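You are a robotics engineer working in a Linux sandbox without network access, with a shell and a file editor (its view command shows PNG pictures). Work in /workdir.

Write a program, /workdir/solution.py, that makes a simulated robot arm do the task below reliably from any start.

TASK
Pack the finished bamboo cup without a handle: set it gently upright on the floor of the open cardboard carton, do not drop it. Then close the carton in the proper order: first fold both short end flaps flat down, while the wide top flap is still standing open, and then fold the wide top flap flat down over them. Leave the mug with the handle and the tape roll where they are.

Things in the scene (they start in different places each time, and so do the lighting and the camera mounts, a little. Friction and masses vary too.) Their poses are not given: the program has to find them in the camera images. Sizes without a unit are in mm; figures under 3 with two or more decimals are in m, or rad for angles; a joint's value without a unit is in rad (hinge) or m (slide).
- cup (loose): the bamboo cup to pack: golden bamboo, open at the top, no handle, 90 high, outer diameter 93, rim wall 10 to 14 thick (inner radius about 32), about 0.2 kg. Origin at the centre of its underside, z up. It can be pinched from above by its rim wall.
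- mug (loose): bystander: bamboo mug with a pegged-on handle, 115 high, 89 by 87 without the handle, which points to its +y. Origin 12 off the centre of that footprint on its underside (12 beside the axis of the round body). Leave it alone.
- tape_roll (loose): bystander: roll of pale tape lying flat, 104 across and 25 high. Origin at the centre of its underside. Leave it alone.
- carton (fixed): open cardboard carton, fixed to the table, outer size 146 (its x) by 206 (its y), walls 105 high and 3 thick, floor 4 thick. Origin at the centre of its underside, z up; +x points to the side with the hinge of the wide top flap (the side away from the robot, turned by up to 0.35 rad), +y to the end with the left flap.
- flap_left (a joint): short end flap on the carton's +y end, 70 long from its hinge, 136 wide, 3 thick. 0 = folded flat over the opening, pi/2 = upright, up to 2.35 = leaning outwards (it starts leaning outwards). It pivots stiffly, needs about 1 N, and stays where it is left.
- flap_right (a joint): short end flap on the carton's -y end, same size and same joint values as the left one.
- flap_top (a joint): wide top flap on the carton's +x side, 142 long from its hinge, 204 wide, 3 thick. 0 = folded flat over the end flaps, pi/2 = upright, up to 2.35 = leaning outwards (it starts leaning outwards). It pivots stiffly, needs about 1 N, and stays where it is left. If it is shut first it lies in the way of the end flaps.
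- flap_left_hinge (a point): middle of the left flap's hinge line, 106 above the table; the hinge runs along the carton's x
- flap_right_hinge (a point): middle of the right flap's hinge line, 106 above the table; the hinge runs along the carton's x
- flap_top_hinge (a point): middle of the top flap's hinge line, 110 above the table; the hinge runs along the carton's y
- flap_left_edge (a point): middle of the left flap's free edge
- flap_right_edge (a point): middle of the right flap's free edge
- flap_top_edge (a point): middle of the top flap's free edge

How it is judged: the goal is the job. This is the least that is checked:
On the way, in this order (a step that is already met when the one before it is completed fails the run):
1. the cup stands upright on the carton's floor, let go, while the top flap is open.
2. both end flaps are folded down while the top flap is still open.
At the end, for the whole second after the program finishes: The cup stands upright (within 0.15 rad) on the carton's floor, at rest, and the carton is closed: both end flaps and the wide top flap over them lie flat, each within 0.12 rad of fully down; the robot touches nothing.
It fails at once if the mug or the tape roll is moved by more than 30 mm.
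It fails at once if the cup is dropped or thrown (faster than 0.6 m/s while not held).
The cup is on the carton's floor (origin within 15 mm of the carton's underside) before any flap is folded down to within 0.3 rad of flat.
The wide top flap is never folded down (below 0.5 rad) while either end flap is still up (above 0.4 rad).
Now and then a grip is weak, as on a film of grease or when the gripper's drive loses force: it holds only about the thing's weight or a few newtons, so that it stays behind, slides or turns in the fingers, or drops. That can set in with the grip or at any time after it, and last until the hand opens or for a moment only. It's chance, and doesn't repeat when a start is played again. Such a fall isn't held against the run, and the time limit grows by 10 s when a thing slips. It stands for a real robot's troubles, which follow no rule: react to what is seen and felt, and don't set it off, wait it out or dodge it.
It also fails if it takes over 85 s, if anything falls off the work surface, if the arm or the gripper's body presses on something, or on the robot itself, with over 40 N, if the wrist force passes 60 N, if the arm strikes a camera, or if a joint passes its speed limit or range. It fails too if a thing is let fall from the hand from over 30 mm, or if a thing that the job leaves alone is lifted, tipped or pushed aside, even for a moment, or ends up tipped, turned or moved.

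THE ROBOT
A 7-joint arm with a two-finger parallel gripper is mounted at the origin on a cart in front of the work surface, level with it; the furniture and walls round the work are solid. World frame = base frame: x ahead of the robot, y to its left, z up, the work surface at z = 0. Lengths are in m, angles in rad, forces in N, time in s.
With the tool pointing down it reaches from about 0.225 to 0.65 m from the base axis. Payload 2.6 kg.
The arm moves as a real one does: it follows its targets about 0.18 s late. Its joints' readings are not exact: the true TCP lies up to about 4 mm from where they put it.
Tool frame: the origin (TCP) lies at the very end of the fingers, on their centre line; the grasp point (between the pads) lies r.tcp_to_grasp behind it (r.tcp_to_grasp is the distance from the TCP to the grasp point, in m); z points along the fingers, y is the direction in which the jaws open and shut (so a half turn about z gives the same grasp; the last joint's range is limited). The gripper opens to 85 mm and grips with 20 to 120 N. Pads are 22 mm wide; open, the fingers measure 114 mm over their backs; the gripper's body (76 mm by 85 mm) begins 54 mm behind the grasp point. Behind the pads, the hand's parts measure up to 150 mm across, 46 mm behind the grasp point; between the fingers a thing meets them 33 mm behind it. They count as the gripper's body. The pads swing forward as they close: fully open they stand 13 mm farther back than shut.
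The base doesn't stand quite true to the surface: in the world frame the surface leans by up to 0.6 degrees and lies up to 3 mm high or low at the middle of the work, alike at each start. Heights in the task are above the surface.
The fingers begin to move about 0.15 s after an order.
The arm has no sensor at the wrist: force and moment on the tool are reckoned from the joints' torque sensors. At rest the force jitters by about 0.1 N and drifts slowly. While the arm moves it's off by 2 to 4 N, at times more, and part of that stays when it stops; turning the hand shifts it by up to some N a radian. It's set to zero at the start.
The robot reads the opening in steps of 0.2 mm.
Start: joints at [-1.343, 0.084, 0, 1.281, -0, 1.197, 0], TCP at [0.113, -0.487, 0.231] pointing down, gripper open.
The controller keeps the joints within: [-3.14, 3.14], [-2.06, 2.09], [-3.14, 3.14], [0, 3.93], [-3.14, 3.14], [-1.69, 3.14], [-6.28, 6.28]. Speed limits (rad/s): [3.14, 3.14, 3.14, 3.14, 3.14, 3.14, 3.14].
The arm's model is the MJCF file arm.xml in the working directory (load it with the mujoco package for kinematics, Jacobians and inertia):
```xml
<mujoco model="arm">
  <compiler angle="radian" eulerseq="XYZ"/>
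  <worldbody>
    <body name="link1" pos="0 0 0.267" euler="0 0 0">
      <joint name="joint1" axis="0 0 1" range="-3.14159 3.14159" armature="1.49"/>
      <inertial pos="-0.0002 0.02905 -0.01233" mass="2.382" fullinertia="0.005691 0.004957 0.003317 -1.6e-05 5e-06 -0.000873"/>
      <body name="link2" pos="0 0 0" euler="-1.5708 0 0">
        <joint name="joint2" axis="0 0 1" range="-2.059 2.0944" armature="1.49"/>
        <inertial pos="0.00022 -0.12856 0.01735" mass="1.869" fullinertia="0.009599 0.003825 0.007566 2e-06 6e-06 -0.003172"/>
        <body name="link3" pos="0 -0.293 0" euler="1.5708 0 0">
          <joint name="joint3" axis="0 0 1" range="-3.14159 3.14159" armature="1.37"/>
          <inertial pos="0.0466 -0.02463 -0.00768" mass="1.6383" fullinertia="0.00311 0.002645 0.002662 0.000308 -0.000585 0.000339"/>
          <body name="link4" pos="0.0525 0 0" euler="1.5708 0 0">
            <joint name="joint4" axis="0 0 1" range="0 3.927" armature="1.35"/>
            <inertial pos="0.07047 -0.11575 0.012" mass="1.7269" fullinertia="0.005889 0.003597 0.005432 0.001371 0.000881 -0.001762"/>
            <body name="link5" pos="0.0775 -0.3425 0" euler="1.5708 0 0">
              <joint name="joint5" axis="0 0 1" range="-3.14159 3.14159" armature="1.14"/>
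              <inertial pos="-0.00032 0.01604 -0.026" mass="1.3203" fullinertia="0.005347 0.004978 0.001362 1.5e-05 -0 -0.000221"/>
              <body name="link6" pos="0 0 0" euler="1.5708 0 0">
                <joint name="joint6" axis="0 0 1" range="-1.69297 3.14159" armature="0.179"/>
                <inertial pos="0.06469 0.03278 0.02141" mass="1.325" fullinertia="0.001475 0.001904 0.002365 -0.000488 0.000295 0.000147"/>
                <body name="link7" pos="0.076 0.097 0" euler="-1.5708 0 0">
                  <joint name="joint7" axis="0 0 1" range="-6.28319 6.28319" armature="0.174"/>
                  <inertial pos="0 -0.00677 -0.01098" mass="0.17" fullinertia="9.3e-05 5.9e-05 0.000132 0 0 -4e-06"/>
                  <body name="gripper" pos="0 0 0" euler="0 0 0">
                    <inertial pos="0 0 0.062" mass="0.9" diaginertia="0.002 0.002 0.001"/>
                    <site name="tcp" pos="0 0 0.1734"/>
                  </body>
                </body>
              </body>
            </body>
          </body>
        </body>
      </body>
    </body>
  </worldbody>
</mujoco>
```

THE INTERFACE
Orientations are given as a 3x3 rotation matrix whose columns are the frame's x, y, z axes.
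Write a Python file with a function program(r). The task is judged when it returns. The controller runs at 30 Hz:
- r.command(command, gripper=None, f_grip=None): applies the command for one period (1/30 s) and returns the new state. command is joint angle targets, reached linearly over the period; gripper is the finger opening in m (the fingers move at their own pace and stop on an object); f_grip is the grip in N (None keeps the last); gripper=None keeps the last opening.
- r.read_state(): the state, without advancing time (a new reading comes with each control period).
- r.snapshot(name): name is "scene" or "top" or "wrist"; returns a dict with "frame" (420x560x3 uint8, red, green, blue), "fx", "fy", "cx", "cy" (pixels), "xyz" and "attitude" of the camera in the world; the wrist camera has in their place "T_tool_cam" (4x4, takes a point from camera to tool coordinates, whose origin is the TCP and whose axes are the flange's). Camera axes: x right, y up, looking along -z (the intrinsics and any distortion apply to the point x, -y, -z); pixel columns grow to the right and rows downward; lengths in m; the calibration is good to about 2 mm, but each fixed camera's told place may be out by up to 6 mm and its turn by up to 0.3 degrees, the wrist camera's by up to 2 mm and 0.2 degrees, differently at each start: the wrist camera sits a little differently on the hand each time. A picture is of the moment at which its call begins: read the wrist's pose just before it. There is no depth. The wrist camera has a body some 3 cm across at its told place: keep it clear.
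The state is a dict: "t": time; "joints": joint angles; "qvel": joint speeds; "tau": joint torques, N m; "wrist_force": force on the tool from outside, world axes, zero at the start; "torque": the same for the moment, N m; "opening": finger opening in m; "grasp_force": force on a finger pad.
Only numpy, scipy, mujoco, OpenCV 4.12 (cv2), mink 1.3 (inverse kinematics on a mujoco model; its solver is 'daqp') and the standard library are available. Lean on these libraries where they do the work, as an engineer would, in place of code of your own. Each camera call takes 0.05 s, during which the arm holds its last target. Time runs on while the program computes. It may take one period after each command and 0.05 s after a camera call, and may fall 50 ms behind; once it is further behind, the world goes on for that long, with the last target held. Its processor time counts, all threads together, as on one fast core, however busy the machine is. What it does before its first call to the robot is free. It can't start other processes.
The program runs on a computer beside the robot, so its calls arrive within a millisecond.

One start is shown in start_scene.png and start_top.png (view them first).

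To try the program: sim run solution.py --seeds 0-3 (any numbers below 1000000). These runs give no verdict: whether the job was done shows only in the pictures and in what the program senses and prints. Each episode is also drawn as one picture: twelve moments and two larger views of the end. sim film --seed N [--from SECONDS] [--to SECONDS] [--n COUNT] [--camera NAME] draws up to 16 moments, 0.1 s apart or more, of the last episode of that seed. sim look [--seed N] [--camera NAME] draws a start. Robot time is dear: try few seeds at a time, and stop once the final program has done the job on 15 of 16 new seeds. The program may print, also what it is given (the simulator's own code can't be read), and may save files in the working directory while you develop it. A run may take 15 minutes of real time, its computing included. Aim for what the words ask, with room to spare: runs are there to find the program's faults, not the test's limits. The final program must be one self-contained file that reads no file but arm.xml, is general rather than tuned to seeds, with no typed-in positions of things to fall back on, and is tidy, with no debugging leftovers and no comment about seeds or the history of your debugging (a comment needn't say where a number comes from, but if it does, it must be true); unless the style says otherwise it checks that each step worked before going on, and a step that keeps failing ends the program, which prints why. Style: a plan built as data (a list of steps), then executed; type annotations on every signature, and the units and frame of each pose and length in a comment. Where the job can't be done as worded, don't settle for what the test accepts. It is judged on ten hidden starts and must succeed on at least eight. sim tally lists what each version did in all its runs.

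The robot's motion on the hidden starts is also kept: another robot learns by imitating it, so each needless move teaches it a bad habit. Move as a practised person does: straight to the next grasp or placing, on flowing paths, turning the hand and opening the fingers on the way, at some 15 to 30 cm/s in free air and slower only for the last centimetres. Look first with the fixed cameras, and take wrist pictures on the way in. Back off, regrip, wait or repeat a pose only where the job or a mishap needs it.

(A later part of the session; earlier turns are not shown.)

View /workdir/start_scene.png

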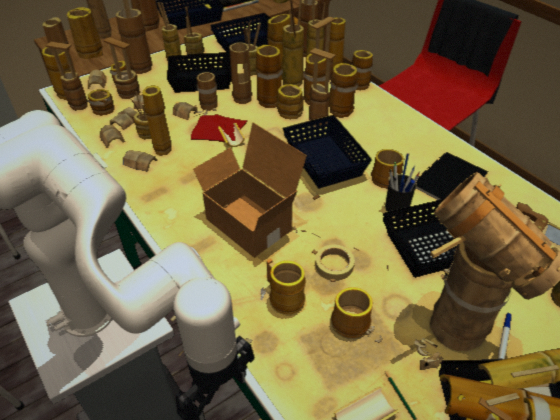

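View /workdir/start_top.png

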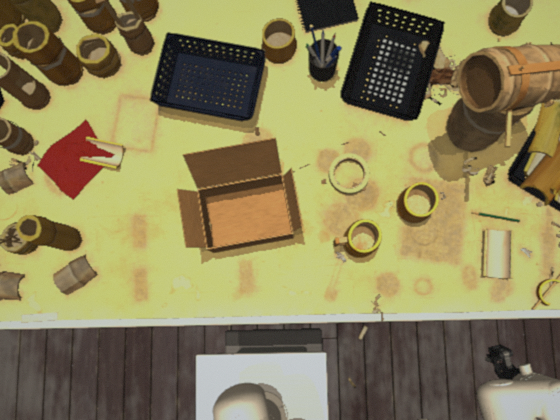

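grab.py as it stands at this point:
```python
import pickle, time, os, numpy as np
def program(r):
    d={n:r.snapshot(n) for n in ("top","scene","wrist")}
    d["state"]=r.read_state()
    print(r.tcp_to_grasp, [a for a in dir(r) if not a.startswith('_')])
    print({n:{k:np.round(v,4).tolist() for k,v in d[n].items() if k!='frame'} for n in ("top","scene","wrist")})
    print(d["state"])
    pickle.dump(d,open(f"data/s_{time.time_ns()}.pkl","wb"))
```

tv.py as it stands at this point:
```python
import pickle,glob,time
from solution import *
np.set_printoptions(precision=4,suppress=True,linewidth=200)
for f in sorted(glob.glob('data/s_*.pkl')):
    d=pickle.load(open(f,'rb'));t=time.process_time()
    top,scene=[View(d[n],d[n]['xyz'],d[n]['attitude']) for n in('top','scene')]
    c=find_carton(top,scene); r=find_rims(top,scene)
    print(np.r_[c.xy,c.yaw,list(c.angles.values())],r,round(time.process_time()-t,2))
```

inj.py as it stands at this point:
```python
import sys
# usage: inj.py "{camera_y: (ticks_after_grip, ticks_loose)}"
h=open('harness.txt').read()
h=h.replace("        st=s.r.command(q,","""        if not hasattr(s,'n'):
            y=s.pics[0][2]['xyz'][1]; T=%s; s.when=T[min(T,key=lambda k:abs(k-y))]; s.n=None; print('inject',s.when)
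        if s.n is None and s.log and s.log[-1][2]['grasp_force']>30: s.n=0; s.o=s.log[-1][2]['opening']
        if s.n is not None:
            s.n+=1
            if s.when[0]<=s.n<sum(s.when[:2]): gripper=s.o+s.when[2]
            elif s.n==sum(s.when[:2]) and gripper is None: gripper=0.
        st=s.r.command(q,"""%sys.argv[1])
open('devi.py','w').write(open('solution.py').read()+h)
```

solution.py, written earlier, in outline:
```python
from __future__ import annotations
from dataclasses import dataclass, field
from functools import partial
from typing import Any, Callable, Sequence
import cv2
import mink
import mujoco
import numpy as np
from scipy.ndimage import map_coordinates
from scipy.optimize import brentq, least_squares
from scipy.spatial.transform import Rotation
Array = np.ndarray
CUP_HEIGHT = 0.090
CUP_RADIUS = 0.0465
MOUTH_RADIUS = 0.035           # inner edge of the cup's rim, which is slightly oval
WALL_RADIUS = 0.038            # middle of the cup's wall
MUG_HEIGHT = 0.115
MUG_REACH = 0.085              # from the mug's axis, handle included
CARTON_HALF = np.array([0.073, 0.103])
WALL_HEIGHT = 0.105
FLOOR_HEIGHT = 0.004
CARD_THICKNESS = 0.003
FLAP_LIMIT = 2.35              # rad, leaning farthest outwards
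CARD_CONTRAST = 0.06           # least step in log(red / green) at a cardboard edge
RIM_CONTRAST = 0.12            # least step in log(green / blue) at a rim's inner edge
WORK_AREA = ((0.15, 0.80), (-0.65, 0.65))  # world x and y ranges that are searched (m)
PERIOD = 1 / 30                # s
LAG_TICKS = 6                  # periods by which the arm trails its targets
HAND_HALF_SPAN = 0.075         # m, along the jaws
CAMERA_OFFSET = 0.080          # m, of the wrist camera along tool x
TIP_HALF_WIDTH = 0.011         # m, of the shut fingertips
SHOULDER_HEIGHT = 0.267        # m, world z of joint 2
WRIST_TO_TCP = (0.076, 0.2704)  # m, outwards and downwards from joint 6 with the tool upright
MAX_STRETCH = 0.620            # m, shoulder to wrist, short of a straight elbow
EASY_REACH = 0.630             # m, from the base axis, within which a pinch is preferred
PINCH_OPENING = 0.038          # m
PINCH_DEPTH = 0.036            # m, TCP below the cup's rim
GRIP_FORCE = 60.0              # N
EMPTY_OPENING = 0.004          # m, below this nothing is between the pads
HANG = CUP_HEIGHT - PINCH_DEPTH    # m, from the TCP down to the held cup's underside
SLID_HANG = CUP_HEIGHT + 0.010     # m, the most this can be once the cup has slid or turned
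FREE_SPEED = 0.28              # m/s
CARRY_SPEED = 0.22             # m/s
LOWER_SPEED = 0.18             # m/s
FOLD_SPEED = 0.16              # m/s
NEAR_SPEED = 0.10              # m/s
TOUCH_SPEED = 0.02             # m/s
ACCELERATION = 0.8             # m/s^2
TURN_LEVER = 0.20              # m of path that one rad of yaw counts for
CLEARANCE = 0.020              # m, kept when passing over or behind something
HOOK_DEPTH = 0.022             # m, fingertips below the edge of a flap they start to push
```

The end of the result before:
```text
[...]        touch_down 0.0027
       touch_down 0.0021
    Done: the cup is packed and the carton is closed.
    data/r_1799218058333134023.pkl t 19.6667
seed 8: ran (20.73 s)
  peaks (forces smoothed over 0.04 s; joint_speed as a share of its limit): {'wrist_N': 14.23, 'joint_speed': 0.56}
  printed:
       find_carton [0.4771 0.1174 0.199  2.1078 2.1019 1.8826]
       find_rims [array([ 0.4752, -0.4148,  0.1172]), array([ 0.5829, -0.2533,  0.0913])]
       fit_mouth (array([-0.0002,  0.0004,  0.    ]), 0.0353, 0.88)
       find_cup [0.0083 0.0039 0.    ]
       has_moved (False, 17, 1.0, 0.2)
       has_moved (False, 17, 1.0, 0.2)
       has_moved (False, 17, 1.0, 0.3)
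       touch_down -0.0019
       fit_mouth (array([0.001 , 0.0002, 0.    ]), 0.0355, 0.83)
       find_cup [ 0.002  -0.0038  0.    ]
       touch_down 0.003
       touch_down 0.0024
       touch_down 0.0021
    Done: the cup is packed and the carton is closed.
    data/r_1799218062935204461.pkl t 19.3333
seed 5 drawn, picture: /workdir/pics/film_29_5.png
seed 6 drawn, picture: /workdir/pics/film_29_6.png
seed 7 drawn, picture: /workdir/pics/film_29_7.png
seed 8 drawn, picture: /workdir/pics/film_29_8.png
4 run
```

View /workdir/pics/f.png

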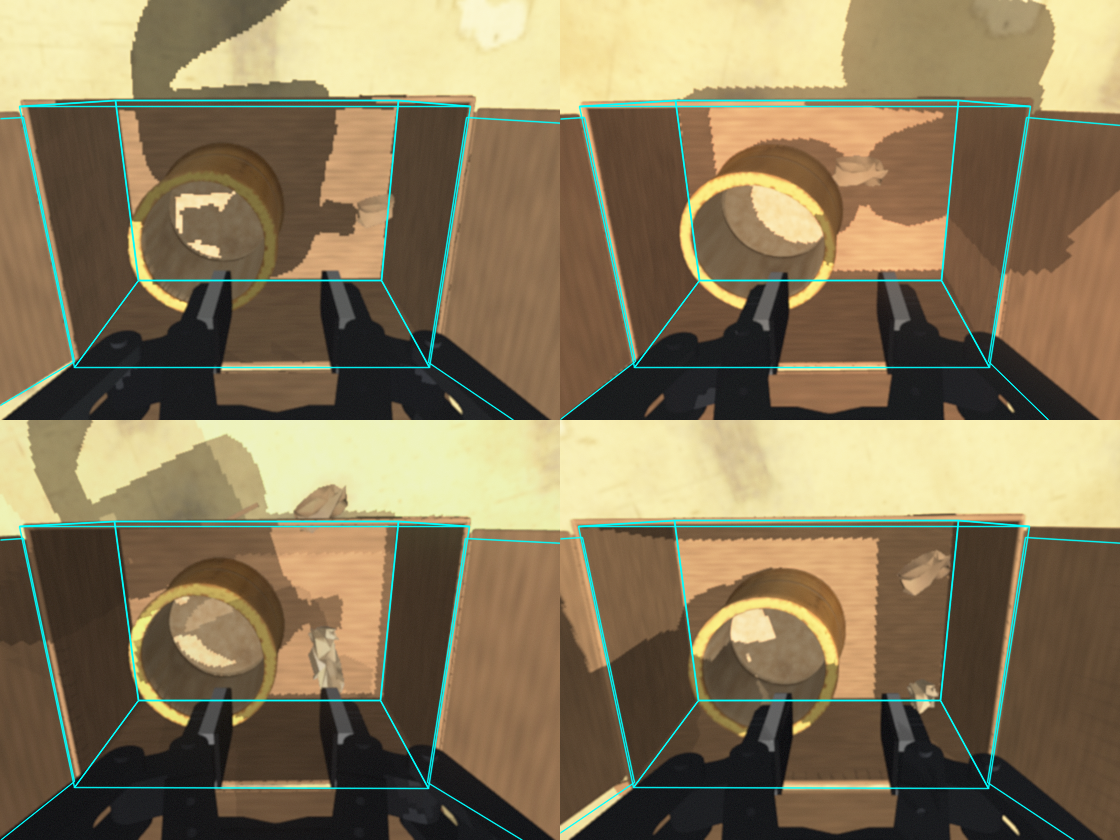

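```bash
cd /workdir; cat > grab.py <<'E'
import pickle, time
def program(r):
    d={n:r.snapshot(n) for n in ("top","scene")}
    d["state"]=r.read_state()
    pickle.dump(d,open(f"data/s_{time.time_ns()}.pkl","wb"))
E
sim run grab.py --seeds 100-123 | tail -1
cat > tv.py <<'E'
import pickle,glob,time
import solution as S
from solution import *
np.set_printoptions(precision=3,suppress=True,linewidth=200)
fm=S.fit_mouth; sh=[]
def g(*a): v=fm(*a); sh.append(round(v[2],2)); return v
S.fit_mouth=g
T=[]
for f in sorted(glob.glob('data/s_*.pkl'))[12:]:
    d=pickle.load(open(f,'rb'));sh.clear()
    top,scene=[View(d[n],d[n]['xyz'],d[n]['attitude']) for n in('top','scene')]
    c=find_carton(top,scene); r=sorted(find_rims(top,scene),key=lambda x:x[2])
    print(np.r_[c.xy,c.yaw,list(c.angles.values())],*r,sorted(sh)[::-1])
    im=cv2.resize(d['top']['frame'][...,::-1],None,fx=1.5,fy=1.5)
    for x in list(top.project(c.faces()[5:]))+[top.project(circle(r[0],.035))]: cv2.polylines(im,[np.round(((x+.5)*1.5-.5)*16).astype(np.int32)],True,(255,255,0),1,cv2.LINE_AA,4)
    T.append(im[170:430,190:690])
cv2.imwrite('pics/f.png',np.vstack([np.hstack(T[i:i+4]) for i in range(0,24,4)]))
E
python tv.py
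python inj.py "{-0.0861:(44,8,.003),-0.0935:(999,1,0),-0.094:(999,1,0)}"
cat >> devi.py <<'E'
_fold=fold; _once=[]
def _bad(job,flap):
    y=job.arm.robot.pics[0][2]['xyz'][1]
    tgt={-0.0861:None,-0.0935:TOP,-0.094:LEFT}; tgt=tgt[min(tgt,key=lambda k:abs(k-y))]
    if flap is tgt and not _once:
        _once.append(1); job.carton.angles[flap]=1.1; print('inject wrong angle')
    _fold(job,flap)
PLAN[3:6]=[Step(f"fold the {f.name}", partial(_bad, flap=f), partial(recover_fold, flap=f)) for f in FLAPS]
E
sim run devi.py --seeds 1-3
```

View /workdir/pics/f.png

```text
24 run
[ 0.469  0.084 -0.148  2.195  2.092  1.979] [ 0.627 -0.257  0.088] [ 0.508 -0.402  0.112] [1.0, 1.0]
[0.476 0.053 0.249 2.13  2.278 1.769] [ 0.456 -0.255  0.083] [ 0.621 -0.243  0.112] [0.89, 0.88]
[0.527 0.056 0.062 2.114 2.007 1.808] [ 0.5   -0.418  0.088] [ 0.629 -0.265  0.114] [1.0, 0.99, 0.29]
[ 0.514  0.07  -0.329  2.17   2.09   1.861] [ 0.605 -0.271  0.087] [ 0.445 -0.257  0.114] [1.0, 0.93]
[ 0.51   0.091 -0.269  2.208  1.905  1.881] [ 0.598 -0.235  0.089] [ 0.506 -0.395  0.115] [1.0, 0.99, 0.29]
[ 0.507  0.127 -0.001  2.092  2.069  1.93 ] [ 0.495 -0.402  0.082] [ 0.452 -0.255  0.109] [0.83, 0.75]
[ 0.527  0.02  -0.027  2.056  1.992  1.917] [ 0.59  -0.272  0.089] [ 0.511 -0.408  0.116] [0.99, 0.92, 0.34]
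[0.504 0.063 0.159 1.836 1.951 1.964] [ 0.44  -0.272  0.088] [ 0.576 -0.24   0.114] [1.0, 0.97, 0.31]
[ 0.52   0.079 -0.114  2.248  2.161  1.732] [ 0.429 -0.271  0.088] [ 0.601 -0.26   0.113] [1.0, 1.0, 0.28]
[ 0.515  0.069 -0.004  2.138  2.18   1.826] [ 0.574 -0.253  0.089] [ 0.462 -0.397  0.116] [1.0, 0.96, 0.28]
[ 0.491  0.096 -0.128  2.034  1.847  1.879] [ 0.439 -0.269  0.091] [ 0.598 -0.248  0.116] [0.99, 0.94, 0.3]
[0.463 0.032 0.11  2.149 2.107 1.737] [ 0.482 -0.408  0.091] [ 0.6   -0.27   0.116] [1.0, 0.99, 0.23]
[ 0.461  0.111 -0.337  2.204  2.307  1.745] [ 0.595 -0.235  0.089] [ 0.531 -0.378  0.114] [1.0, 0.96]
[0.463 0.037 0.074 1.902 2.223 1.962] [ 0.498 -0.412  0.085] [ 0.452 -0.235  0.111] [0.92, 0.91]
[0.501 0.03  0.135 2.002 2.279 1.857] [ 0.606 -0.27   0.091] [ 0.434 -0.237  0.116] [1.0, 0.98, 0.39]
[0.502 0.08  0.224 2.257 2.215 1.911] [ 0.495 -0.416  0.091] [ 0.574 -0.25   0.118] [0.97, 0.94]
[0.463 0.112 0.315 1.864 2.094 1.922] [ 0.516 -0.379  0.087] [ 0.58  -0.242  0.114] [0.92, 0.89]
[ 0.517  0.039 -0.099  2.041  1.978  1.752] [ 0.437 -0.255  0.087] [ 0.573 -0.249  0.113] [1.0, 1.0]
[ 0.522  0.115 -0.204  2.219  2.106  1.9  ] [ 0.504 -0.402  0.087] [ 0.448 -0.264  0.112] [0.98, 0.96, 0.23]
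[ 0.529  0.099 -0.255  1.942  1.905  1.999] [ 0.451 -0.264  0.085] [ 0.612 -0.218  0.112] [0.97, 0.97]
[0.518 0.02  0.105 1.853 1.821 1.956] [ 0.617 -0.25   0.089] [ 0.49  -0.429  0.115] [1.0, 0.99, 0.29]
[0.498 0.045 0.047 2.116 1.935 1.713] [ 0.512 -0.408  0.092] [ 0.593 -0.279  0.116] [1.0, 0.99]
[ 0.512  0.036 -0.21   1.877  1.838  1.889] [ 0.498 -0.416  0.091] [ 0.617 -0.243  0.116] [1.0, 0.99]
[ 0.508  0.033 -0.226  2.083  2.204  1.796] [ 0.431 -0.232  0.086] [ 0.507 -0.407  0.11 ] [0.99, 0.99]
seed 1: ran (29.13 s, 0.07 s of it while the program computed)
  peaks (forces smoothed over 0.04 s; joint_speed as a share of its limit): {'wrist_N': 14.5, 'joint_speed': 0.63}
  printed:
       find_carton [0.4874 0.1229 0.3119 1.9308 1.8928 1.9186]
       find_rims [array([ 0.4294, -0.2458,  0.0856]), array([ 0.4927, -0.3924,  0.1118])]
    inject (44, 8, 0.003)
       fit_mouth (array([ 0.0016, -0.0005,  0.    ]), 0.0353, 0.88)
       find_cup [ 0.0101 -0.007   0.    ]
       has_moved (False, 17, 1.0, 0.1)
       has_moved (False, 17, 1.0, 0.1)
    pack the cup: the grip on the cup is giving way
       touch_down -0.0015
       fit_mouth (array([0.0013, 0.001 , 0.    ]), 0.0352, 0.94)
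       find_cup [ 0.0148 -0.0405  0.    ]
       has_moved (False, 17, 1.0, 0.1)
       has_moved (False, 17, 0.94, 0.1)
       has_moved (False, 17, 1.0, 0.1)
       touch_down -0.0009
       fit_mouth (array([-0.0002, -0.0001,  0.    ]), 0.035, 0.88)
       find_cup [ 0.0008 -0.0041  0.    ]
       touch_down 0.003
       touch_down 0.0024
       touch_down 0.0021
    Done: the cup is packed and the carton is closed.
    data/r_1799218207522021373.pkl t 27.7333
seed 2: ran (26.5 s)
  peaks (forces smoothed over 0.04 s; joint_speed as a share of its limit): {'wrist_N': 15.13, 'joint_speed': 0.6}
  printed:
       find_carton [ 0.4771  0.052  -0.2927  2.0258  2.148   1.7603]
       find_rims [array([ 0.4912, -0.386 ,  0.1157]), array([ 0.5949, -0.2427,  0.0905])]
    inject (999, 1, 0)
       fit_mouth (array([ 0.0011, -0.0004, -0.    ]), 0.0347, 0.94)
       find_cup [ 0.0021  0.0006 -0.    ]
       has_moved (False, 22, 1.0, 0.1)
       has_moved (False, 22, 1.0, 0.2)
       has_moved (False, 22, 1.0, 0.3)
       touch_down -0.0017
       fit_mouth (array([-0.0001,  0.0012, -0.    ]), 0.0346, 0.88)
       find_cup [ 0.0034 -0.0028 -0.    ]
       touch_down 0.0028
       touch_down 0.0026
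    inject wrong angle
       touch_down None
    fold the top flap: the top flap is not felt lying flat
       touch_down 0.0021
    Done: the cup is packed and the carton is closed.
    data/r_1799218191657078742.pkl t 25.1
seed 3: ran (24.53 s)
  peaks (forces smoothed over 0.04 s; joint_speed as a share of its limit): {'wrist_N': 17.95, 'joint_speed': 0.57}
  printed:
       find_carton [0.4581 0.0394 0.0541 2.1522 2.1352 1.7874]
       find_rims [array([ 0.4971, -0.4007,  0.0915]), array([ 0.6099, -0.2804,  0.1165])]
    inject (999, 1, 0)
       fit_mouth (array([ 0.0014,  0.0005, -0.    ]), 0.0349, 0.88)
       find_cup [ 0.0049  0.004  -0.    ]
       has_moved (False, 19, 1.0, 0.1)
       has_moved (False, 19, 1.0, 0.1)
       has_moved (False, 19, 1.0, 0.9)
       touch_down -0.0015
       fit_mouth (array([ 0.0003, -0.0007, -0.    ]), 0.0349, 0.88)
       find_cup [ 0.0013 -0.0022 -0.    ]
       touch_down 0.0027
    inject wrong angle
       touch_down None
    fold the left end flap: the left end flap is not felt lying flat
       touch_down 0.0024
       touch_down 0.0021
    Done: the cup is packed and the carton is closed.
    data/r_1799218187081907389.pkl t 23.1333
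seed 1 drawn, picture: /workdir/pics/film_56_1.png
seed 2 drawn, picture: /workdir/pics/film_56_2.png
seed 3 drawn, picture: /workdir/pics/film_56_3.png
3 run
```

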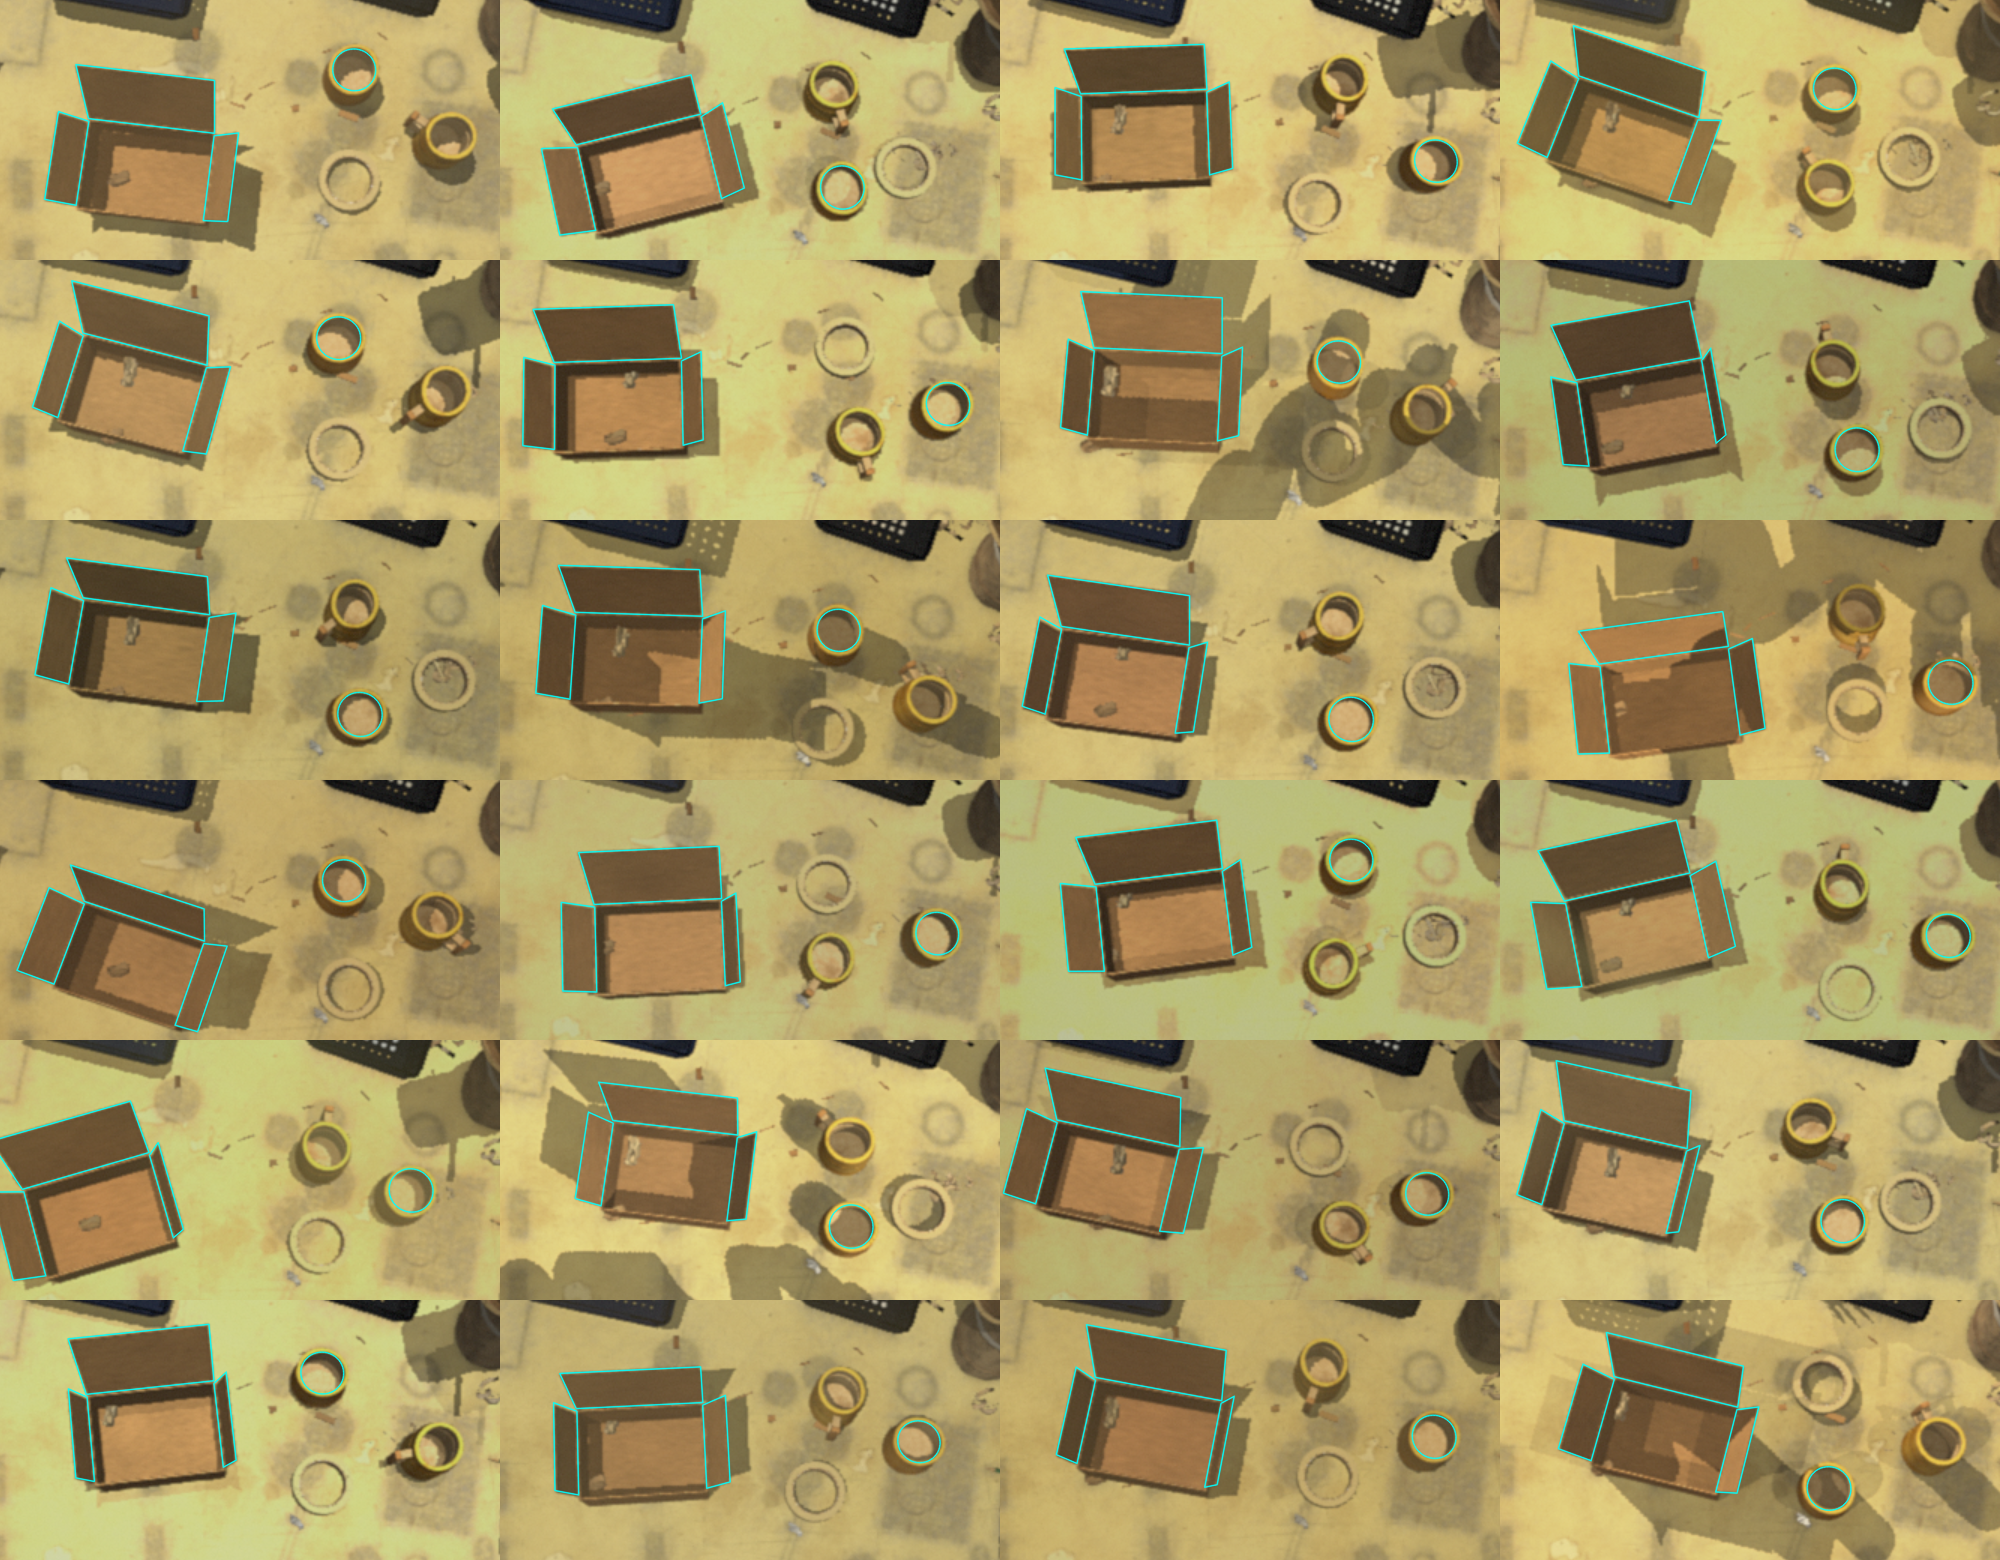

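```bash
cd /workdir; python inj.py "{-0.0861:(52,8,.003)}"; sim run devi.py --seeds 1; awk 'length>110{print FILENAME": "FNR": "length}' solution.py; sed -n 1,100p solution.py; sed -n '/- motion$/,$p' solution.py
```

```text
seed 1: ran (22.52 s)
  peaks (forces smoothed over 0.04 s; joint_speed as a share of its limit): {'wrist_N': 14.49, 'joint_speed': 0.63}
  printed:
       find_carton [0.4874 0.1229 0.3119 1.9308 1.8928 1.9186]
       find_rims [array([ 0.4294, -0.2458,  0.0856]), array([ 0.4927, -0.3924,  0.1118])]
    inject (52, 8, 0.003)
       fit_mouth (array([ 0.0016, -0.0005,  0.    ]), 0.0353, 0.88)
       find_cup [ 0.0101 -0.007   0.    ]
       has_moved (False, 17, 1.0, 0.0)
       has_moved (False, 17, 1.0, 0.1)
    the grip on the cup is giving way; going on with room for a low-hanging cup
       touch_down -0.0008
       fit_mouth (array([-0.0002,  0.0005,  0.    ]), 0.0352, 0.88)
       find_cup [ 0.0033 -0.0035  0.    ]
       touch_down 0.003
       touch_down 0.0024
       touch_down 0.0021
    Done: the cup is packed and the carton is closed.
    data/r_1799218261959098064.pkl t 21.1167
seed 1 drawn, picture: /workdir/pics/film_57_1.png
1 run
solution.py: 613: 111
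"""Pack the handle-less bamboo cup in the carton and close the carton.

Units: m, rad, s, N; px are image pixels.  Frames:
  world   the arm's base: x ahead, y left, z up, work surface at z = 0
  carton  origin at the centre of its underside, +x towards the top flap's hinge, z up
  tool    origin at the TCP, z along the fingers, y along the jaws, +x towards the wrist camera
A hand pose is (x, y, z, yaw): the TCP in the world frame and the heading of the tool's x axis.
"""
from __future__ import annotations

from dataclasses import dataclass, field
from functools import partial
from typing import Any, Callable, Sequence

import cv2
import mink
import mujoco
import numpy as np
from scipy.ndimage import map_coordinates
from scipy.optimize import brentq, least_squares
from scipy.spatial.transform import Rotation

cv2.setNumThreads(1)
Array = np.ndarray

# Things (m; heights above each thing's underside)
CUP_HEIGHT = 0.090
CUP_RADIUS = 0.0465
MOUTH_RADIUS = 0.035           # inner edge of the cup's rim, which is slightly oval
WALL_RADIUS = 0.038            # middle of the cup's wall
MUG_HEIGHT = 0.115
MUG_REACH = 0.085              # from the mug's axis, handle included
CARTON_HALF = np.array([0.073, 0.103])
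WALL_HEIGHT = 0.105
FLOOR_HEIGHT = 0.004
CARD_THICKNESS = 0.003
FLAP_LIMIT = 2.35              # rad, leaning farthest outwards

# Vision
CARD_CONTRAST = 0.06           # least step in log(red / green) at a cardboard edge
RIM_CONTRAST = 0.12            # least step in log(green / blue) at a rim's inner edge
WORK_AREA = ((0.15, 0.80), (-0.65, 0.65))  # world x and y ranges that are searched (m)

# Hand and arm
PERIOD = 1 / 30                # s
LAG_TICKS = 6                  # periods by which the arm trails its targets
HAND_HALF_SPAN = 0.075         # m, along the jaws
CAMERA_OFFSET = 0.080          # m, of the wrist camera along tool x
TIP_HALF_WIDTH = 0.011         # m, of the shut fingertips
SHOULDER_HEIGHT = 0.267        # m, world z of joint 2
WRIST_TO_TCP = (0.076, 0.2704)  # m, outwards and downwards from joint 6 with the tool upright
MAX_STRETCH = 0.620            # m, shoulder to wrist, short of a straight elbow
EASY_REACH = 0.630             # m, from the base axis, within which a pinch is preferred
PINCH_OPENING = 0.038          # m
PINCH_DEPTH = 0.036            # m, TCP below the cup's rim
GRIP_FORCE = 60.0              # N
EMPTY_OPENING = 0.004          # m, below this nothing is between the pads
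HANG = CUP_HEIGHT - PINCH_DEPTH    # m, from the TCP down to the held cup's underside
SLID_HANG = CUP_HEIGHT + 0.010     # m, the most this can be once the cup has slid or turned

# Motion
FREE_SPEED = 0.28              # m/s
CARRY_SPEED = 0.22             # m/s
LOWER_SPEED = 0.18             # m/s
FOLD_SPEED = 0.16              # m/s
NEAR_SPEED = 0.10              # m/s
TOUCH_SPEED = 0.02             # m/s
ACCELERATION = 0.8             # m/s^2
TURN_LEVER = 0.20              # m of path that one rad of yaw counts for
CLEARANCE = 0.020              # m, kept when passing over or behind something
HOOK_DEPTH = 0.022             # m, fingertips below the edge of a flap they start to push
APPROACH_HEIGHT = 0.210        # m, world z of the TCP on its way to the cup
SEARCH_HEIGHT = 0.320          # m, world z of the TCP when looking for a fallen cup
LOOK_HEIGHT = 0.175            # m, world z of the TCP from which the wrist camera sees the whole rim
HEIGHT_TOLERANCE = 0.010       # m, of a felt surface from where it should be
TOUCH_FORCE = 5.0              # N
BUMP_FORCE = 15.0              # N, upwards on the hand where nothing should touch it
ATTEMPTS = 4                   # per step


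class StepFailed(Exception):
    """A step's check did not pass; the message says why."""


class GripSlipping(StepFailed):
    """The cup is still in the fingers, but no longer held firmly or as it was gripped."""


@dataclass(frozen=True)
class Flap:
    """A flap's geometry (m, carton frame)."""
    name: str
    outward: tuple[float, float]   # horizontal unit vector from the centre to the hinge
    hinge_out: float
    hinge_z: float
    length: float
    width: float
    push_radius: float             # from the hinge to where the fingertips push

    def point(self, angle: float, radius: float) -> Array:
# ------------------------------------------------------------------ motion

@dataclass(frozen=True)
class Waypoint:
    xyz: Array                     # m, TCP in the world frame
    speed: float                   # m/s, on the leg that leads here
    blend: float = 0.05            # m, how far before and after it the corner is rounded


def make_path(start: Array, waypoints: Sequence[Waypoint], yaw: float, turn_by: int = 0,
              start_speed: float = 0.0, end_speed: float = 0.0) -> Array:
    """Hand poses, one per period, on a rounded path from the hand pose `start` (speeds in m/s).

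    The hand turns on the way and has reached `yaw` (rad) at waypoint number `turn_by`.
    """
    before = [start[:3]] + [point.xyz for point in waypoints]
    waypoints = [point for point, last in zip(waypoints, before) if np.linalg.norm(point.xyz - last) > 1e-4]
    if not waypoints:
        return start[None]
    corners = np.array([start[:3]] + [point.xyz for point in waypoints])
    legs = np.linalg.norm(np.diff(corners, axis=0), axis=1)
    blends = np.array([0.0] + [point.blend for point in waypoints[:-1]] + [0.0])
    room = np.minimum(1, legs / (blends[:-1] + blends[1:] + 1e-9))
    blends[1:-1] *= np.minimum(room[:-1], room[1:])
    ways = np.diff(corners, axis=0) / legs[:, None]
    share = np.linspace(0, 1, 40, endpoint=False)[:, None]
    points, limits = [], []
    for i, point in enumerate(waypoints):
        a, b = corners[i] + ways[i] * blends[i], corners[i + 1] - ways[i] * blends[i + 1]
        points.append(a + share * (b - a))
        limits.append(np.full(40, point.speed))
        if i + 1 < len(waypoints):
            c = corners[i + 1] + ways[i + 1] * blends[i + 1]
            points.append((1 - share) ** 2 * b + 2 * share * (1 - share) * corners[i + 1] + share ** 2 * c)
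            limits.append(np.linspace(point.speed, waypoints[i + 1].speed, 40))
    points, limits = np.vstack(points + [corners[-1]]), np.r_[np.concatenate(limits), waypoints[-1].speed]

    travel = np.r_[0, np.cumsum(np.linalg.norm(np.diff(points, axis=0), axis=1))]
    s = np.linspace(0, travel[-1], int(travel[-1] / 0.001) + 3)
    ds = s[1]
    xyz = np.column_stack([np.interp(s, travel, axis) for axis in points.T])
    turned = np.clip(s / travel[min(40 * (2 * turn_by + 1), len(travel) - 1)], 0, 1)
    yaws = start[3] + (yaw - start[3]) * turned ** 2 * (3 - 2 * turned)
    bend = np.linalg.norm(np.gradient(np.gradient(xyz, ds, axis=0), ds, axis=0), axis=1)
    speed = np.minimum.reduce([np.interp(s, travel, limits), np.sqrt(ACCELERATION / (bend + 1e-6)),
                               FREE_SPEED / (TURN_LEVER * np.abs(np.gradient(yaws, ds)) + 1e-6)])
    speed[0], speed[-1] = start_speed, end_speed
    ramp = 2 * ACCELERATION * s
    squared = np.minimum.accumulate(speed ** 2 - ramp) + ramp
    speed = np.sqrt(np.maximum(np.minimum.accumulate((squared + ramp)[::-1])[::-1] - ramp, 0))
    times = np.r_[0, np.cumsum(2 * ds / (speed[:-1] + speed[1:]))]
    ticks = np.linspace(0, times[-1], int(np.ceil(times[-1] / PERIOD)) + 1)[1:]
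    return np.column_stack([np.interp(ticks, times, axis) for axis in (*xyz.T, yaws)])


def tool_attitude(pose: Array) -> Array:
    """Tool axes (world frame) at a hand pose: pointing down, or leaning out as far as the reach needs."""
    radius = np.hypot(pose[0], pose[1])

    def overstretch(lean: float) -> float:
        out, down = turn(-lean)[:2, :2] @ WRIST_TO_TCP
        return np.hypot(radius - out, pose[2] + down - SHOULDER_HEIGHT) - MAX_STRETCH

    lean = 0.0 if overstretch(0) <= 0 else 0.5 if overstretch(0.5) >= 0 else brentq(overstretch, 0, 0.5)
    leaning = Rotation.from_rotvec(lean * np.array([pose[1], -pose[0], 0]) / radius).as_matrix()
    return leaning @ turn(pose[3]) @ np.diag([1.0, -1.0, -1.0])


class Arm:
    """The robot, driven by hand poses."""

    def __init__(self, robot: Any) -> None:
        model = mujoco.MjModel.from_xml_path("arm.xml")
        self.commanded, self.measured = mink.Configuration(model), mink.Configuration(model)
        self.tcp_task = mink.FrameTask("tcp", "site", position_cost=1.0, orientation_cost=0.5)
        self.elbow_task = mink.PostureTask(model, cost=[0, 0, 0.03, 0, 0, 0, 0])
        self.elbow_task.set_target(np.zeros(7))
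        self.limits = [mink.ConfigurationLimit(model)]
        self.robot = robot
        self.state = robot.read_state()
        self.commanded.update(self.state["joints"])
        tool = self.tool()
        self.pose = np.r_[tool[:3, 3], np.arctan2(tool[1, 0], tool[0, 0])]     # last commanded hand pose
        self.stride = np.zeros(4)                                              # its change in the last period

    def tool(self) -> Array:
        """The measured 4 x 4 transform (m) from the tool frame to the world frame."""
        self.measured.update(self.state["joints"])
        return self.measured.get_transform_frame_to_world("tcp", "site").as_matrix()

    def step(self, pose: Array, opening: float | None = None) -> None:
        """Command a hand pose, and a finger opening (m), for one period."""
        self.tcp_task.set_target(mink.SE3.from_rotation_and_translation(
            mink.SO3.from_matrix(tool_attitude(pose)), pose[:3]))
        for _ in range(2):
            self.commanded.integrate_inplace(mink.solve_ik(
                self.commanded, [self.tcp_task, self.elbow_task], PERIOD, "daqp", damping=1e-6,
                limits=self.limits), PERIOD)
        self.pose, self.stride = np.array(pose), pose - self.pose
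        self.state = self.robot.command(self.commanded.q, gripper=opening, f_grip=GRIP_FORCE)

    def follow(self, path: Array, opening: float | None = None,
               watch: Callable[[], None] | None = None) -> None:
        """Run through hand poses; `watch` is called each period and may raise."""
        for pose in path:
            self.step(pose, opening)
            if watch:
                watch()

    def hold(self, ticks: int, opening: float | None = None) -> None:
        self.follow(np.tile(self.pose, (ticks, 1)), opening)

    def brake(self) -> None:
        """Come to rest smoothly along the present direction."""
        self.follow(self.pose + np.outer(np.cumsum([0.8, 0.6, 0.4, 0.2, 0.0]), self.stride))

    def ease_off(self) -> None:
        """After a contact, bring the target back to the height that the TCP has really reached."""
        self.follow(np.linspace(self.pose, np.r_[self.pose[:2], self.tool()[2, 3], self.pose[3]], 4)[1:])
        self.stride = np.zeros(4)

    def check_no_bump(self) -> None:
        if self.state["wrist_force"][2] > BUMP_FORCE:
            self.ease_off()
            raise StepFailed("the hand has come down on something")

    def touch_down(self, lowest: float, watch: Callable[[], None] | None = None) -> float | None:
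        """Descend slowly until something bears the hand; the TCP's world z (m) there, if above `lowest`."""
        forces = []
        while self.pose[2] > lowest - TOUCH_SPEED * LAG_TICKS * PERIOD:
            self.follow([self.pose - [0, 0, TOUCH_SPEED * PERIOD, 0]], watch=watch)
            forces.append(self.state["wrist_force"][2])
            if forces[-1] > min(np.median(forces) + TOUCH_FORCE, BUMP_FORCE):
                height = float(self.tool()[2, 3])
                self.ease_off()
                return height
        return None

    def is_holding(self) -> bool:
        return EMPTY_OPENING < self.state["opening"] < 0.75 * PINCH_OPENING

    def check_carrying(self) -> None:
        self.check_held()
        self.check_no_bump()

    def check_held(self) -> None:
        if self.state["opening"] < EMPTY_OPENING:
            raise StepFailed("the cup has slipped out of the fingers")

    def let_go(self) -> None:
        """Open the fingers and wait until they are off the cup's wall."""
        for _ in range(30):
            self.hold(1, PINCH_OPENING)
            if self.state["opening"] > PINCH_OPENING / 2:
                return
        raise StepFailed("the fingers do not open")

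    def fixed_view(self, name: str) -> View:
        shot = self.robot.snapshot(name)
        return View(shot, shot["xyz"], shot["attitude"])

    def wrist_view(self) -> View:
        self.state = self.robot.read_state()
        tool = self.tool()
        shot = self.robot.snapshot("wrist")
        camera = tool @ np.asarray(shot["T_tool_cam"])
        return View(shot, camera[:3, 3], camera[:3, :3])


# ------------------------------------------------------------------ steps

@dataclass
class Job:
    """The arm and what is known of the scene."""
    arm: Arm
    carton: Carton = field(init=False)
    cup: Array = field(init=False)     # m, world frame: centre of the cup's rim where it last stood
    mug: Array = field(init=False)     # m, world frame: centre of the mug's rim
    side: float = field(init=False)    # +1 or -1: the held cup's axis lies that way along tool y
    pinch: Array = field(init=False)   # hand pose at which the cup was gripped
    held: HeldRim = field(init=False)
    cup_from_fixed_cameras: bool = True

    def packing_yaw(self) -> float:
        """Hand yaw (rad) over the carton: jaws along its length, camera away from the top flap."""
        return self.carton.yaw - np.pi


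def jaw_axis(yaw: float) -> Array:
    """The upright tool's y axis in the world frame, at a hand yaw (rad)."""
    return np.array([np.sin(yaw), -np.cos(yaw), 0.0])


def survey(job: Job) -> None:
    """Find the carton, the cup and the mug with the fixed cameras."""
    top, scene = job.arm.fixed_view("top"), job.arm.fixed_view("scene")
    job.carton = find_carton(top, scene)
    rims = find_rims(top, scene)
    if len(rims) < 2:
        raise StepFailed("the cup and the mug are not both seen")
    job.cup = min(rims, key=lambda rim: abs(rim[2] - CUP_HEIGHT))
    job.mug = min((rim for rim in rims if rim is not job.cup), key=lambda rim: abs(rim[2] - MUG_HEIGHT))
    if job.mug[2] - job.cup[2] < (MUG_HEIGHT - CUP_HEIGHT) / 2:
        raise StepFailed("the cup cannot be told from the mug")


def choose_pinch(job: Job) -> tuple[float, float]:
    """Hand yaw (rad) and side of a rim pinch that is clear of mug and carton and needs little turning."""
    cardboard = border_points(job.carton.faces())

    def cost(choice: tuple[float, float]) -> float:
        yaw, side = choice
        tcp, span = job.cup - side * WALL_RADIUS * jaw_axis(yaw), HAND_HALF_SPAN * jaw_axis(yaw)
        camera = tcp + turn(yaw) @ [CAMERA_OFFSET, 0, 0]
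        crowding = max(MUG_REACH + CLEARANCE - distance_to_segment(job.mug, tcp - span, tcp + span),
                       2 * CLEARANCE - distance_to_segment(cardboard, tcp - span, tcp + span),
                       2 * CLEARANCE - distance_to_segment(cardboard, tcp, camera), 0)
        stretch = max(np.hypot(tcp[0], tcp[1]) - EASY_REACH, 0)
        return 50 * crowding + 20 * stretch + abs(yaw - job.packing_yaw() - 0.3)

    yaws = job.packing_yaw() + np.arange(-0.3, 1.25, 0.1)
    return min(((yaw, side) for yaw in yaws for side in (1.0, -1.0)), key=cost)


def pick_cup(job: Job) -> None:
    """Pinch the cup's wall from above, correcting the aim with a wrist picture on the way down."""
    arm = job.arm
    yaw, job.side = choose_pinch(job)
    rim = np.r_[job.cup[:2], CUP_HEIGHT]
    wall = rim - job.side * WALL_RADIUS * jaw_axis(yaw)
    path = make_path(arm.pose, [Waypoint(np.r_[wall[:2], min(arm.pose[2], APPROACH_HEIGHT)], FREE_SPEED, 0.08),
                                Waypoint(wall + [0, 0, 0.01], LOWER_SPEED, 0.02),
                                Waypoint(wall - [0, 0, PINCH_DEPTH], NEAR_SPEED)], yaw)
    if job.cup_from_fixed_cameras:
        look = np.flatnonzero(path[:, 2] > CUP_HEIGHT + 0.075)[-1]
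        arm.follow(path[:look], PINCH_OPENING)
        seen = find_cup(arm.wrist_view(), rim, 0.03, job.mug)
        if seen is None:
            raise StepFailed("the wrist camera does not find the cup")
        # The top camera's error at the cup holds for its neighbours too.
        error = np.r_[seen[:2] - rim[:2], 0]
        job.carton.xy, job.mug, job.cup = job.carton.xy + error[:2], job.mug + error, seen
        job.cup_from_fixed_cameras = False
        share = np.minimum(np.arange(1, len(path) - look + 1) / 10, 1)[:, None]
        path = path[look:] + np.r_[error, 0] * share ** 2 * (3 - 2 * share)
    arm.follow(path, PINCH_OPENING, arm.check_no_bump)
    job.pinch = arm.pose
    for _ in range(25):
        before = arm.state["opening"]
        arm.hold(1, 0.0)
        if arm.state["grasp_force"] > GRIP_FORCE / 2 and abs(arm.state["opening"] - before) < 0.0005:
            break
    else:
        raise StepFailed("the grip is too weak")
    if not arm.is_holding():
        raise StepFailed("the fingers are not shut on the cup's wall")
    job.held = HeldRim(arm.wrist_view(), job.cup)


def carry_route(job: Job, hang: float) -> list[Array]:
    """TCP points (m, world frame) for a cup that hangs `hang` (m) below it: above the pinch,
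    before the right flap and wide of the top flap, and above the cup's place in the carton."""
    carton = job.carton
    edge, origin = carton.edge(RIGHT), carton.to_local(job.pinch[:3])
    spot = np.array([0, -job.side * 0.015, RIGHT.hinge_z + RIGHT.length + CLEARANCE + hang])
    gate_y = edge[1] - CUP_RADIUS - job.side * WALL_RADIUS
    gate_x = np.interp(gate_y, [origin[1], spot[1]], [origin[0], spot[0]])
    gate = np.array([min(gate_x, TOP.hinge_out - CUP_RADIUS - CLEARANCE / 2), gate_y, spot[2]])
    return [np.r_[job.pinch[:2], MUG_HEIGHT + 2 * CLEARANCE + hang], *carton.to_world(np.array([gate, spot]))]


def carry_low_hanging(job: Job) -> None:
    """Bring a cup that may have slid down in the fingers to just above the carton's floor."""
    arm = job.arm
    arm.brake()
    _, gate, spot = carry_route(job, SLID_HANG)
    to_go = np.linalg.norm(arm.pose[:2] - spot[:2])
    if to_go < 0.03:
        route = [np.r_[spot[:2], arm.pose[2]]]
    elif to_go < np.linalg.norm(gate - spot):
        route = [np.r_[arm.pose[:2], spot[2]], spot]
    else:
        route = [np.r_[arm.pose[:2], spot[2]], gate, spot]
    route.append(np.r_[spot[:2], min(route[-1][2], FLOOR_HEIGHT + SLID_HANG)])
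    arm.follow(make_path(arm.pose, [Waypoint(point, LOWER_SPEED, 0.03) for point in route],
                         job.packing_yaw(), turn_by=1, end_speed=TOUCH_SPEED), watch=arm.check_carrying)


def pack_cup(job: Job) -> None:
    """Carry the cup over the right flap, stand it on the carton's floor and let go."""
    arm = job.arm
    opening = arm.state["opening"]

    def check_grip() -> None:
        arm.check_carrying()
        if arm.state["grasp_force"] < GRIP_FORCE / 3 or abs(arm.state["opening"] - opening) > 0.002:
            raise GripSlipping("the grip on the cup is giving way")

    lift, gate, spot = carry_route(job, HANG)
    floor = FLOOR_HEIGHT + HANG            # m, world z of the TCP when the cup stands in the carton
    path = make_path(arm.pose, [Waypoint(lift, CARRY_SPEED), Waypoint(gate, CARRY_SPEED, 0.04),
                                Waypoint(spot, CARRY_SPEED, 0.06),
                                Waypoint(np.r_[spot[:2], floor + HEIGHT_TOLERANCE], LOWER_SPEED)],
                     job.packing_yaw(), turn_by=1, end_speed=TOUCH_SPEED)
    # Wrist pictures of the held cup: early in the lift, before the flap, and on the way down.
    lifted, lowering = np.flatnonzero(path[:, 2] > SLID_HANG + 2 * CLEARANCE)[[0, -1]]
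    crossing = np.flatnonzero(np.linalg.norm(path[:, :3] - gate, axis=1) < 0.05)[0]
    *legs, last_leg = np.split(path, [lifted, crossing, lowering])
    try:
        for leg in legs:
            arm.follow(leg, watch=check_grip)
            if job.held.has_moved(arm.wrist_view()):
                raise GripSlipping("the cup has shifted in the fingers")
        arm.follow(last_leg, watch=check_grip)
    except GripSlipping as trouble:
        if np.linalg.norm((arm.pose - job.pinch)[:2]) < np.linalg.norm(arm.pose[:2] - spot[:2]):
            raise
        print(f"{trouble}; going on with room for a low-hanging cup")
        carry_low_hanging(job)
    arm.touch_down(floor - HEIGHT_TOLERANCE, arm.check_held)
    arm.let_go()
    job.cup = np.r_[spot[:2], FLOOR_HEIGHT + CUP_HEIGHT] + job.side * WALL_RADIUS * jaw_axis(arm.pose[3])
    arm.follow(make_path(arm.pose, [Waypoint(np.r_[spot[:2], LOOK_HEIGHT], FREE_SPEED)],
                         arm.pose[3], end_speed=FOLD_SPEED))
    seen = find_cup(arm.wrist_view(), job.cup, 0.04, job.mug)
    if seen is None or not is_in_carton(job.carton, seen):
        raise StepFailed("the cup is not seen standing in the carton")


def is_in_carton(carton: Carton, point: Array) -> bool:
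    """Whether a cup whose axis passes through `point` (m, world frame) is inside the walls."""
    return bool(np.all(np.abs(carton.to_local(point)[:2]) < CARTON_HALF - MOUTH_RADIUS))


def fold(job: Job, flap: Flap) -> None:
    """Reach over a flap with shut fingers, sweep it inwards and press it until it lies on its stop."""
    arm, carton = job.arm, job.carton
    out, up = np.array([*flap.outward, 0.0]), np.array([0.0, 0.0, 1.0])     # carton frame
    edge, here = carton.edge(flap), carton.to_local(arm.pose[:3])
    over = np.r_[edge[:2], max(edge[2] + CLEARANCE, here[2])]
    gap = (CLEARANCE + TIP_HALF_WIDTH) * out
    flat = flap.hinge_z + CARD_THICKNESS / 2     # m, world z of the shut flap's upper face
    arc = [flap.point(angle, flap.push_radius) + TIP_HALF_WIDTH * out
           for angle in (*np.linspace(np.pi / 2, 0.4, 4), 0.3)]
    arc[-1][2] = flat + HEIGHT_TOLERANCE
    route = ([(point, FREE_SPEED) for point in (here + CLEARANCE * up, over - gap, over + gap)]
             + [(point, FOLD_SPEED) for point in (edge + gap - HOOK_DEPTH * up, *arc)])
    arm.follow(make_path(arm.pose, [Waypoint(carton.to_world(point), speed) for point, speed in route],
                         job.packing_yaw(), start_speed=max(arm.stride[2] / PERIOD, 0.0),
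                         end_speed=TOUCH_SPEED), 0.0, arm.check_no_bump)
    stop = arm.touch_down(flat - HEIGHT_TOLERANCE)
    if stop is None or stop > flat + HEIGHT_TOLERANCE:
        raise StepFailed(f"the {flap.name} is not felt lying flat")
    carton.angles[flap] = 0.0


def rise(arm: Arm, height: float, opening: float | None = None) -> None:
    """Lift the TCP straight up to world z = `height` (m), if it is lower, and come to rest."""
    above = np.r_[arm.pose[:2], max(height, arm.pose[2])]
    arm.follow(make_path(arm.pose, [Waypoint(above, FREE_SPEED)], arm.pose[3]), opening)
    arm.hold(LAG_TICKS, opening)


def withdraw(job: Job) -> None:
    """Lift the hand clear of the closed carton."""
    rise(job.arm, LOOK_HEIGHT)


# ------------------------------------------------------------------ recoveries
# Each returns the name of the step to go on with.

def put_back(job: Job) -> None:
    """Stand the cup, still in the fingers, where it was picked up, and let go."""
    arm = job.arm

    if arm.pose[2] > job.pinch[2] + 0.001:
        route = [np.r_[job.pinch[:2], arm.pose[2]]]
        if job.carton.to_local(arm.pose[:3])[1] > -CARTON_HALF[1]:
            route = carry_route(job, SLID_HANG)[::-1]
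        route.append(np.r_[job.pinch[:2], min(route[-1][2], SLID_HANG)])
        arm.follow(make_path(arm.pose, [Waypoint(point, CARRY_SPEED, 0.03) for point in route],
                             arm.pose[3]), watch=arm.check_held)
        arm.touch_down(job.pinch[2] - HEIGHT_TOLERANCE / 2, arm.check_held)
    arm.let_go()


def recover_cup(job: Job) -> str:
    """Free the hand, and look where the cup now stands."""
    arm = job.arm
    arm.brake()
    if arm.is_holding():
        try:
            put_back(job)
        except StepFailed as trouble:
            print(trouble)
            arm.brake()
    for height, spread in ((LOOK_HEIGHT, 0.07), (SEARCH_HEIGHT, 0.22)):
        rise(arm, height, PINCH_OPENING)
        seen = find_cup(arm.wrist_view(), np.r_[arm.pose[:2], CUP_HEIGHT], spread, job.mug)
        if seen is not None:
            job.cup, job.cup_from_fixed_cameras = seen, False
            return "fold the right end flap" if is_in_carton(job.carton, seen) else "pick the cup"
    raise StepFailed("the cup is not seen standing upright")


def recover_fold(job: Job, flap: Flap) -> str:
    """Rise above the flap, whose angle is now unknown, so as to sweep its whole range."""
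    rise(job.arm, flap.hinge_z + flap.length + CLEARANCE)
    job.carton.angles[flap] = FLAP_LIMIT
    return f"fold the {flap.name}"


# ------------------------------------------------------------------ plan

@dataclass(frozen=True)
class Step:
    name: str
    run: Callable[[Job], None]                     # raises StepFailed if its check does not pass
    recover: Callable[[Job], str] | None = None    # None: the step is simply tried again


PLAN = [
    Step("survey", survey),
    Step("pick the cup", pick_cup, recover_cup),
    Step("pack the cup", pack_cup, recover_cup),
    *(Step(f"fold the {flap.name}", partial(fold, flap=flap), partial(recover_fold, flap=flap))
      for flap in FLAPS),
    Step("withdraw", withdraw),
]


def program(r: Any) -> None:
    """Execute the plan; a step that keeps failing, or a failed recovery, ends the program."""
    job = Job(Arm(r))
    names = [step.name for step in PLAN]
    failures = dict.fromkeys(names, 0)
    index = 0
    while index < len(PLAN):
        step = PLAN[index]
        try:
            step.run(job)
            index += 1
        except StepFailed as trouble:
            print(f"{step.name}: {trouble}")
            failures[step.name] += 1
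            try:
                index = names.index(step.recover(job)) if step.recover else index
            except StepFailed as reason:
                print(f"Stopped: {reason}.")
                return
            if failures[step.name] == ATTEMPTS and index <= names.index(step.name):
                print(f"Stopped: '{step.name}' failed {ATTEMPTS} times.")
                return
    print("Done: the cup is packed and the carton is closed.")
```

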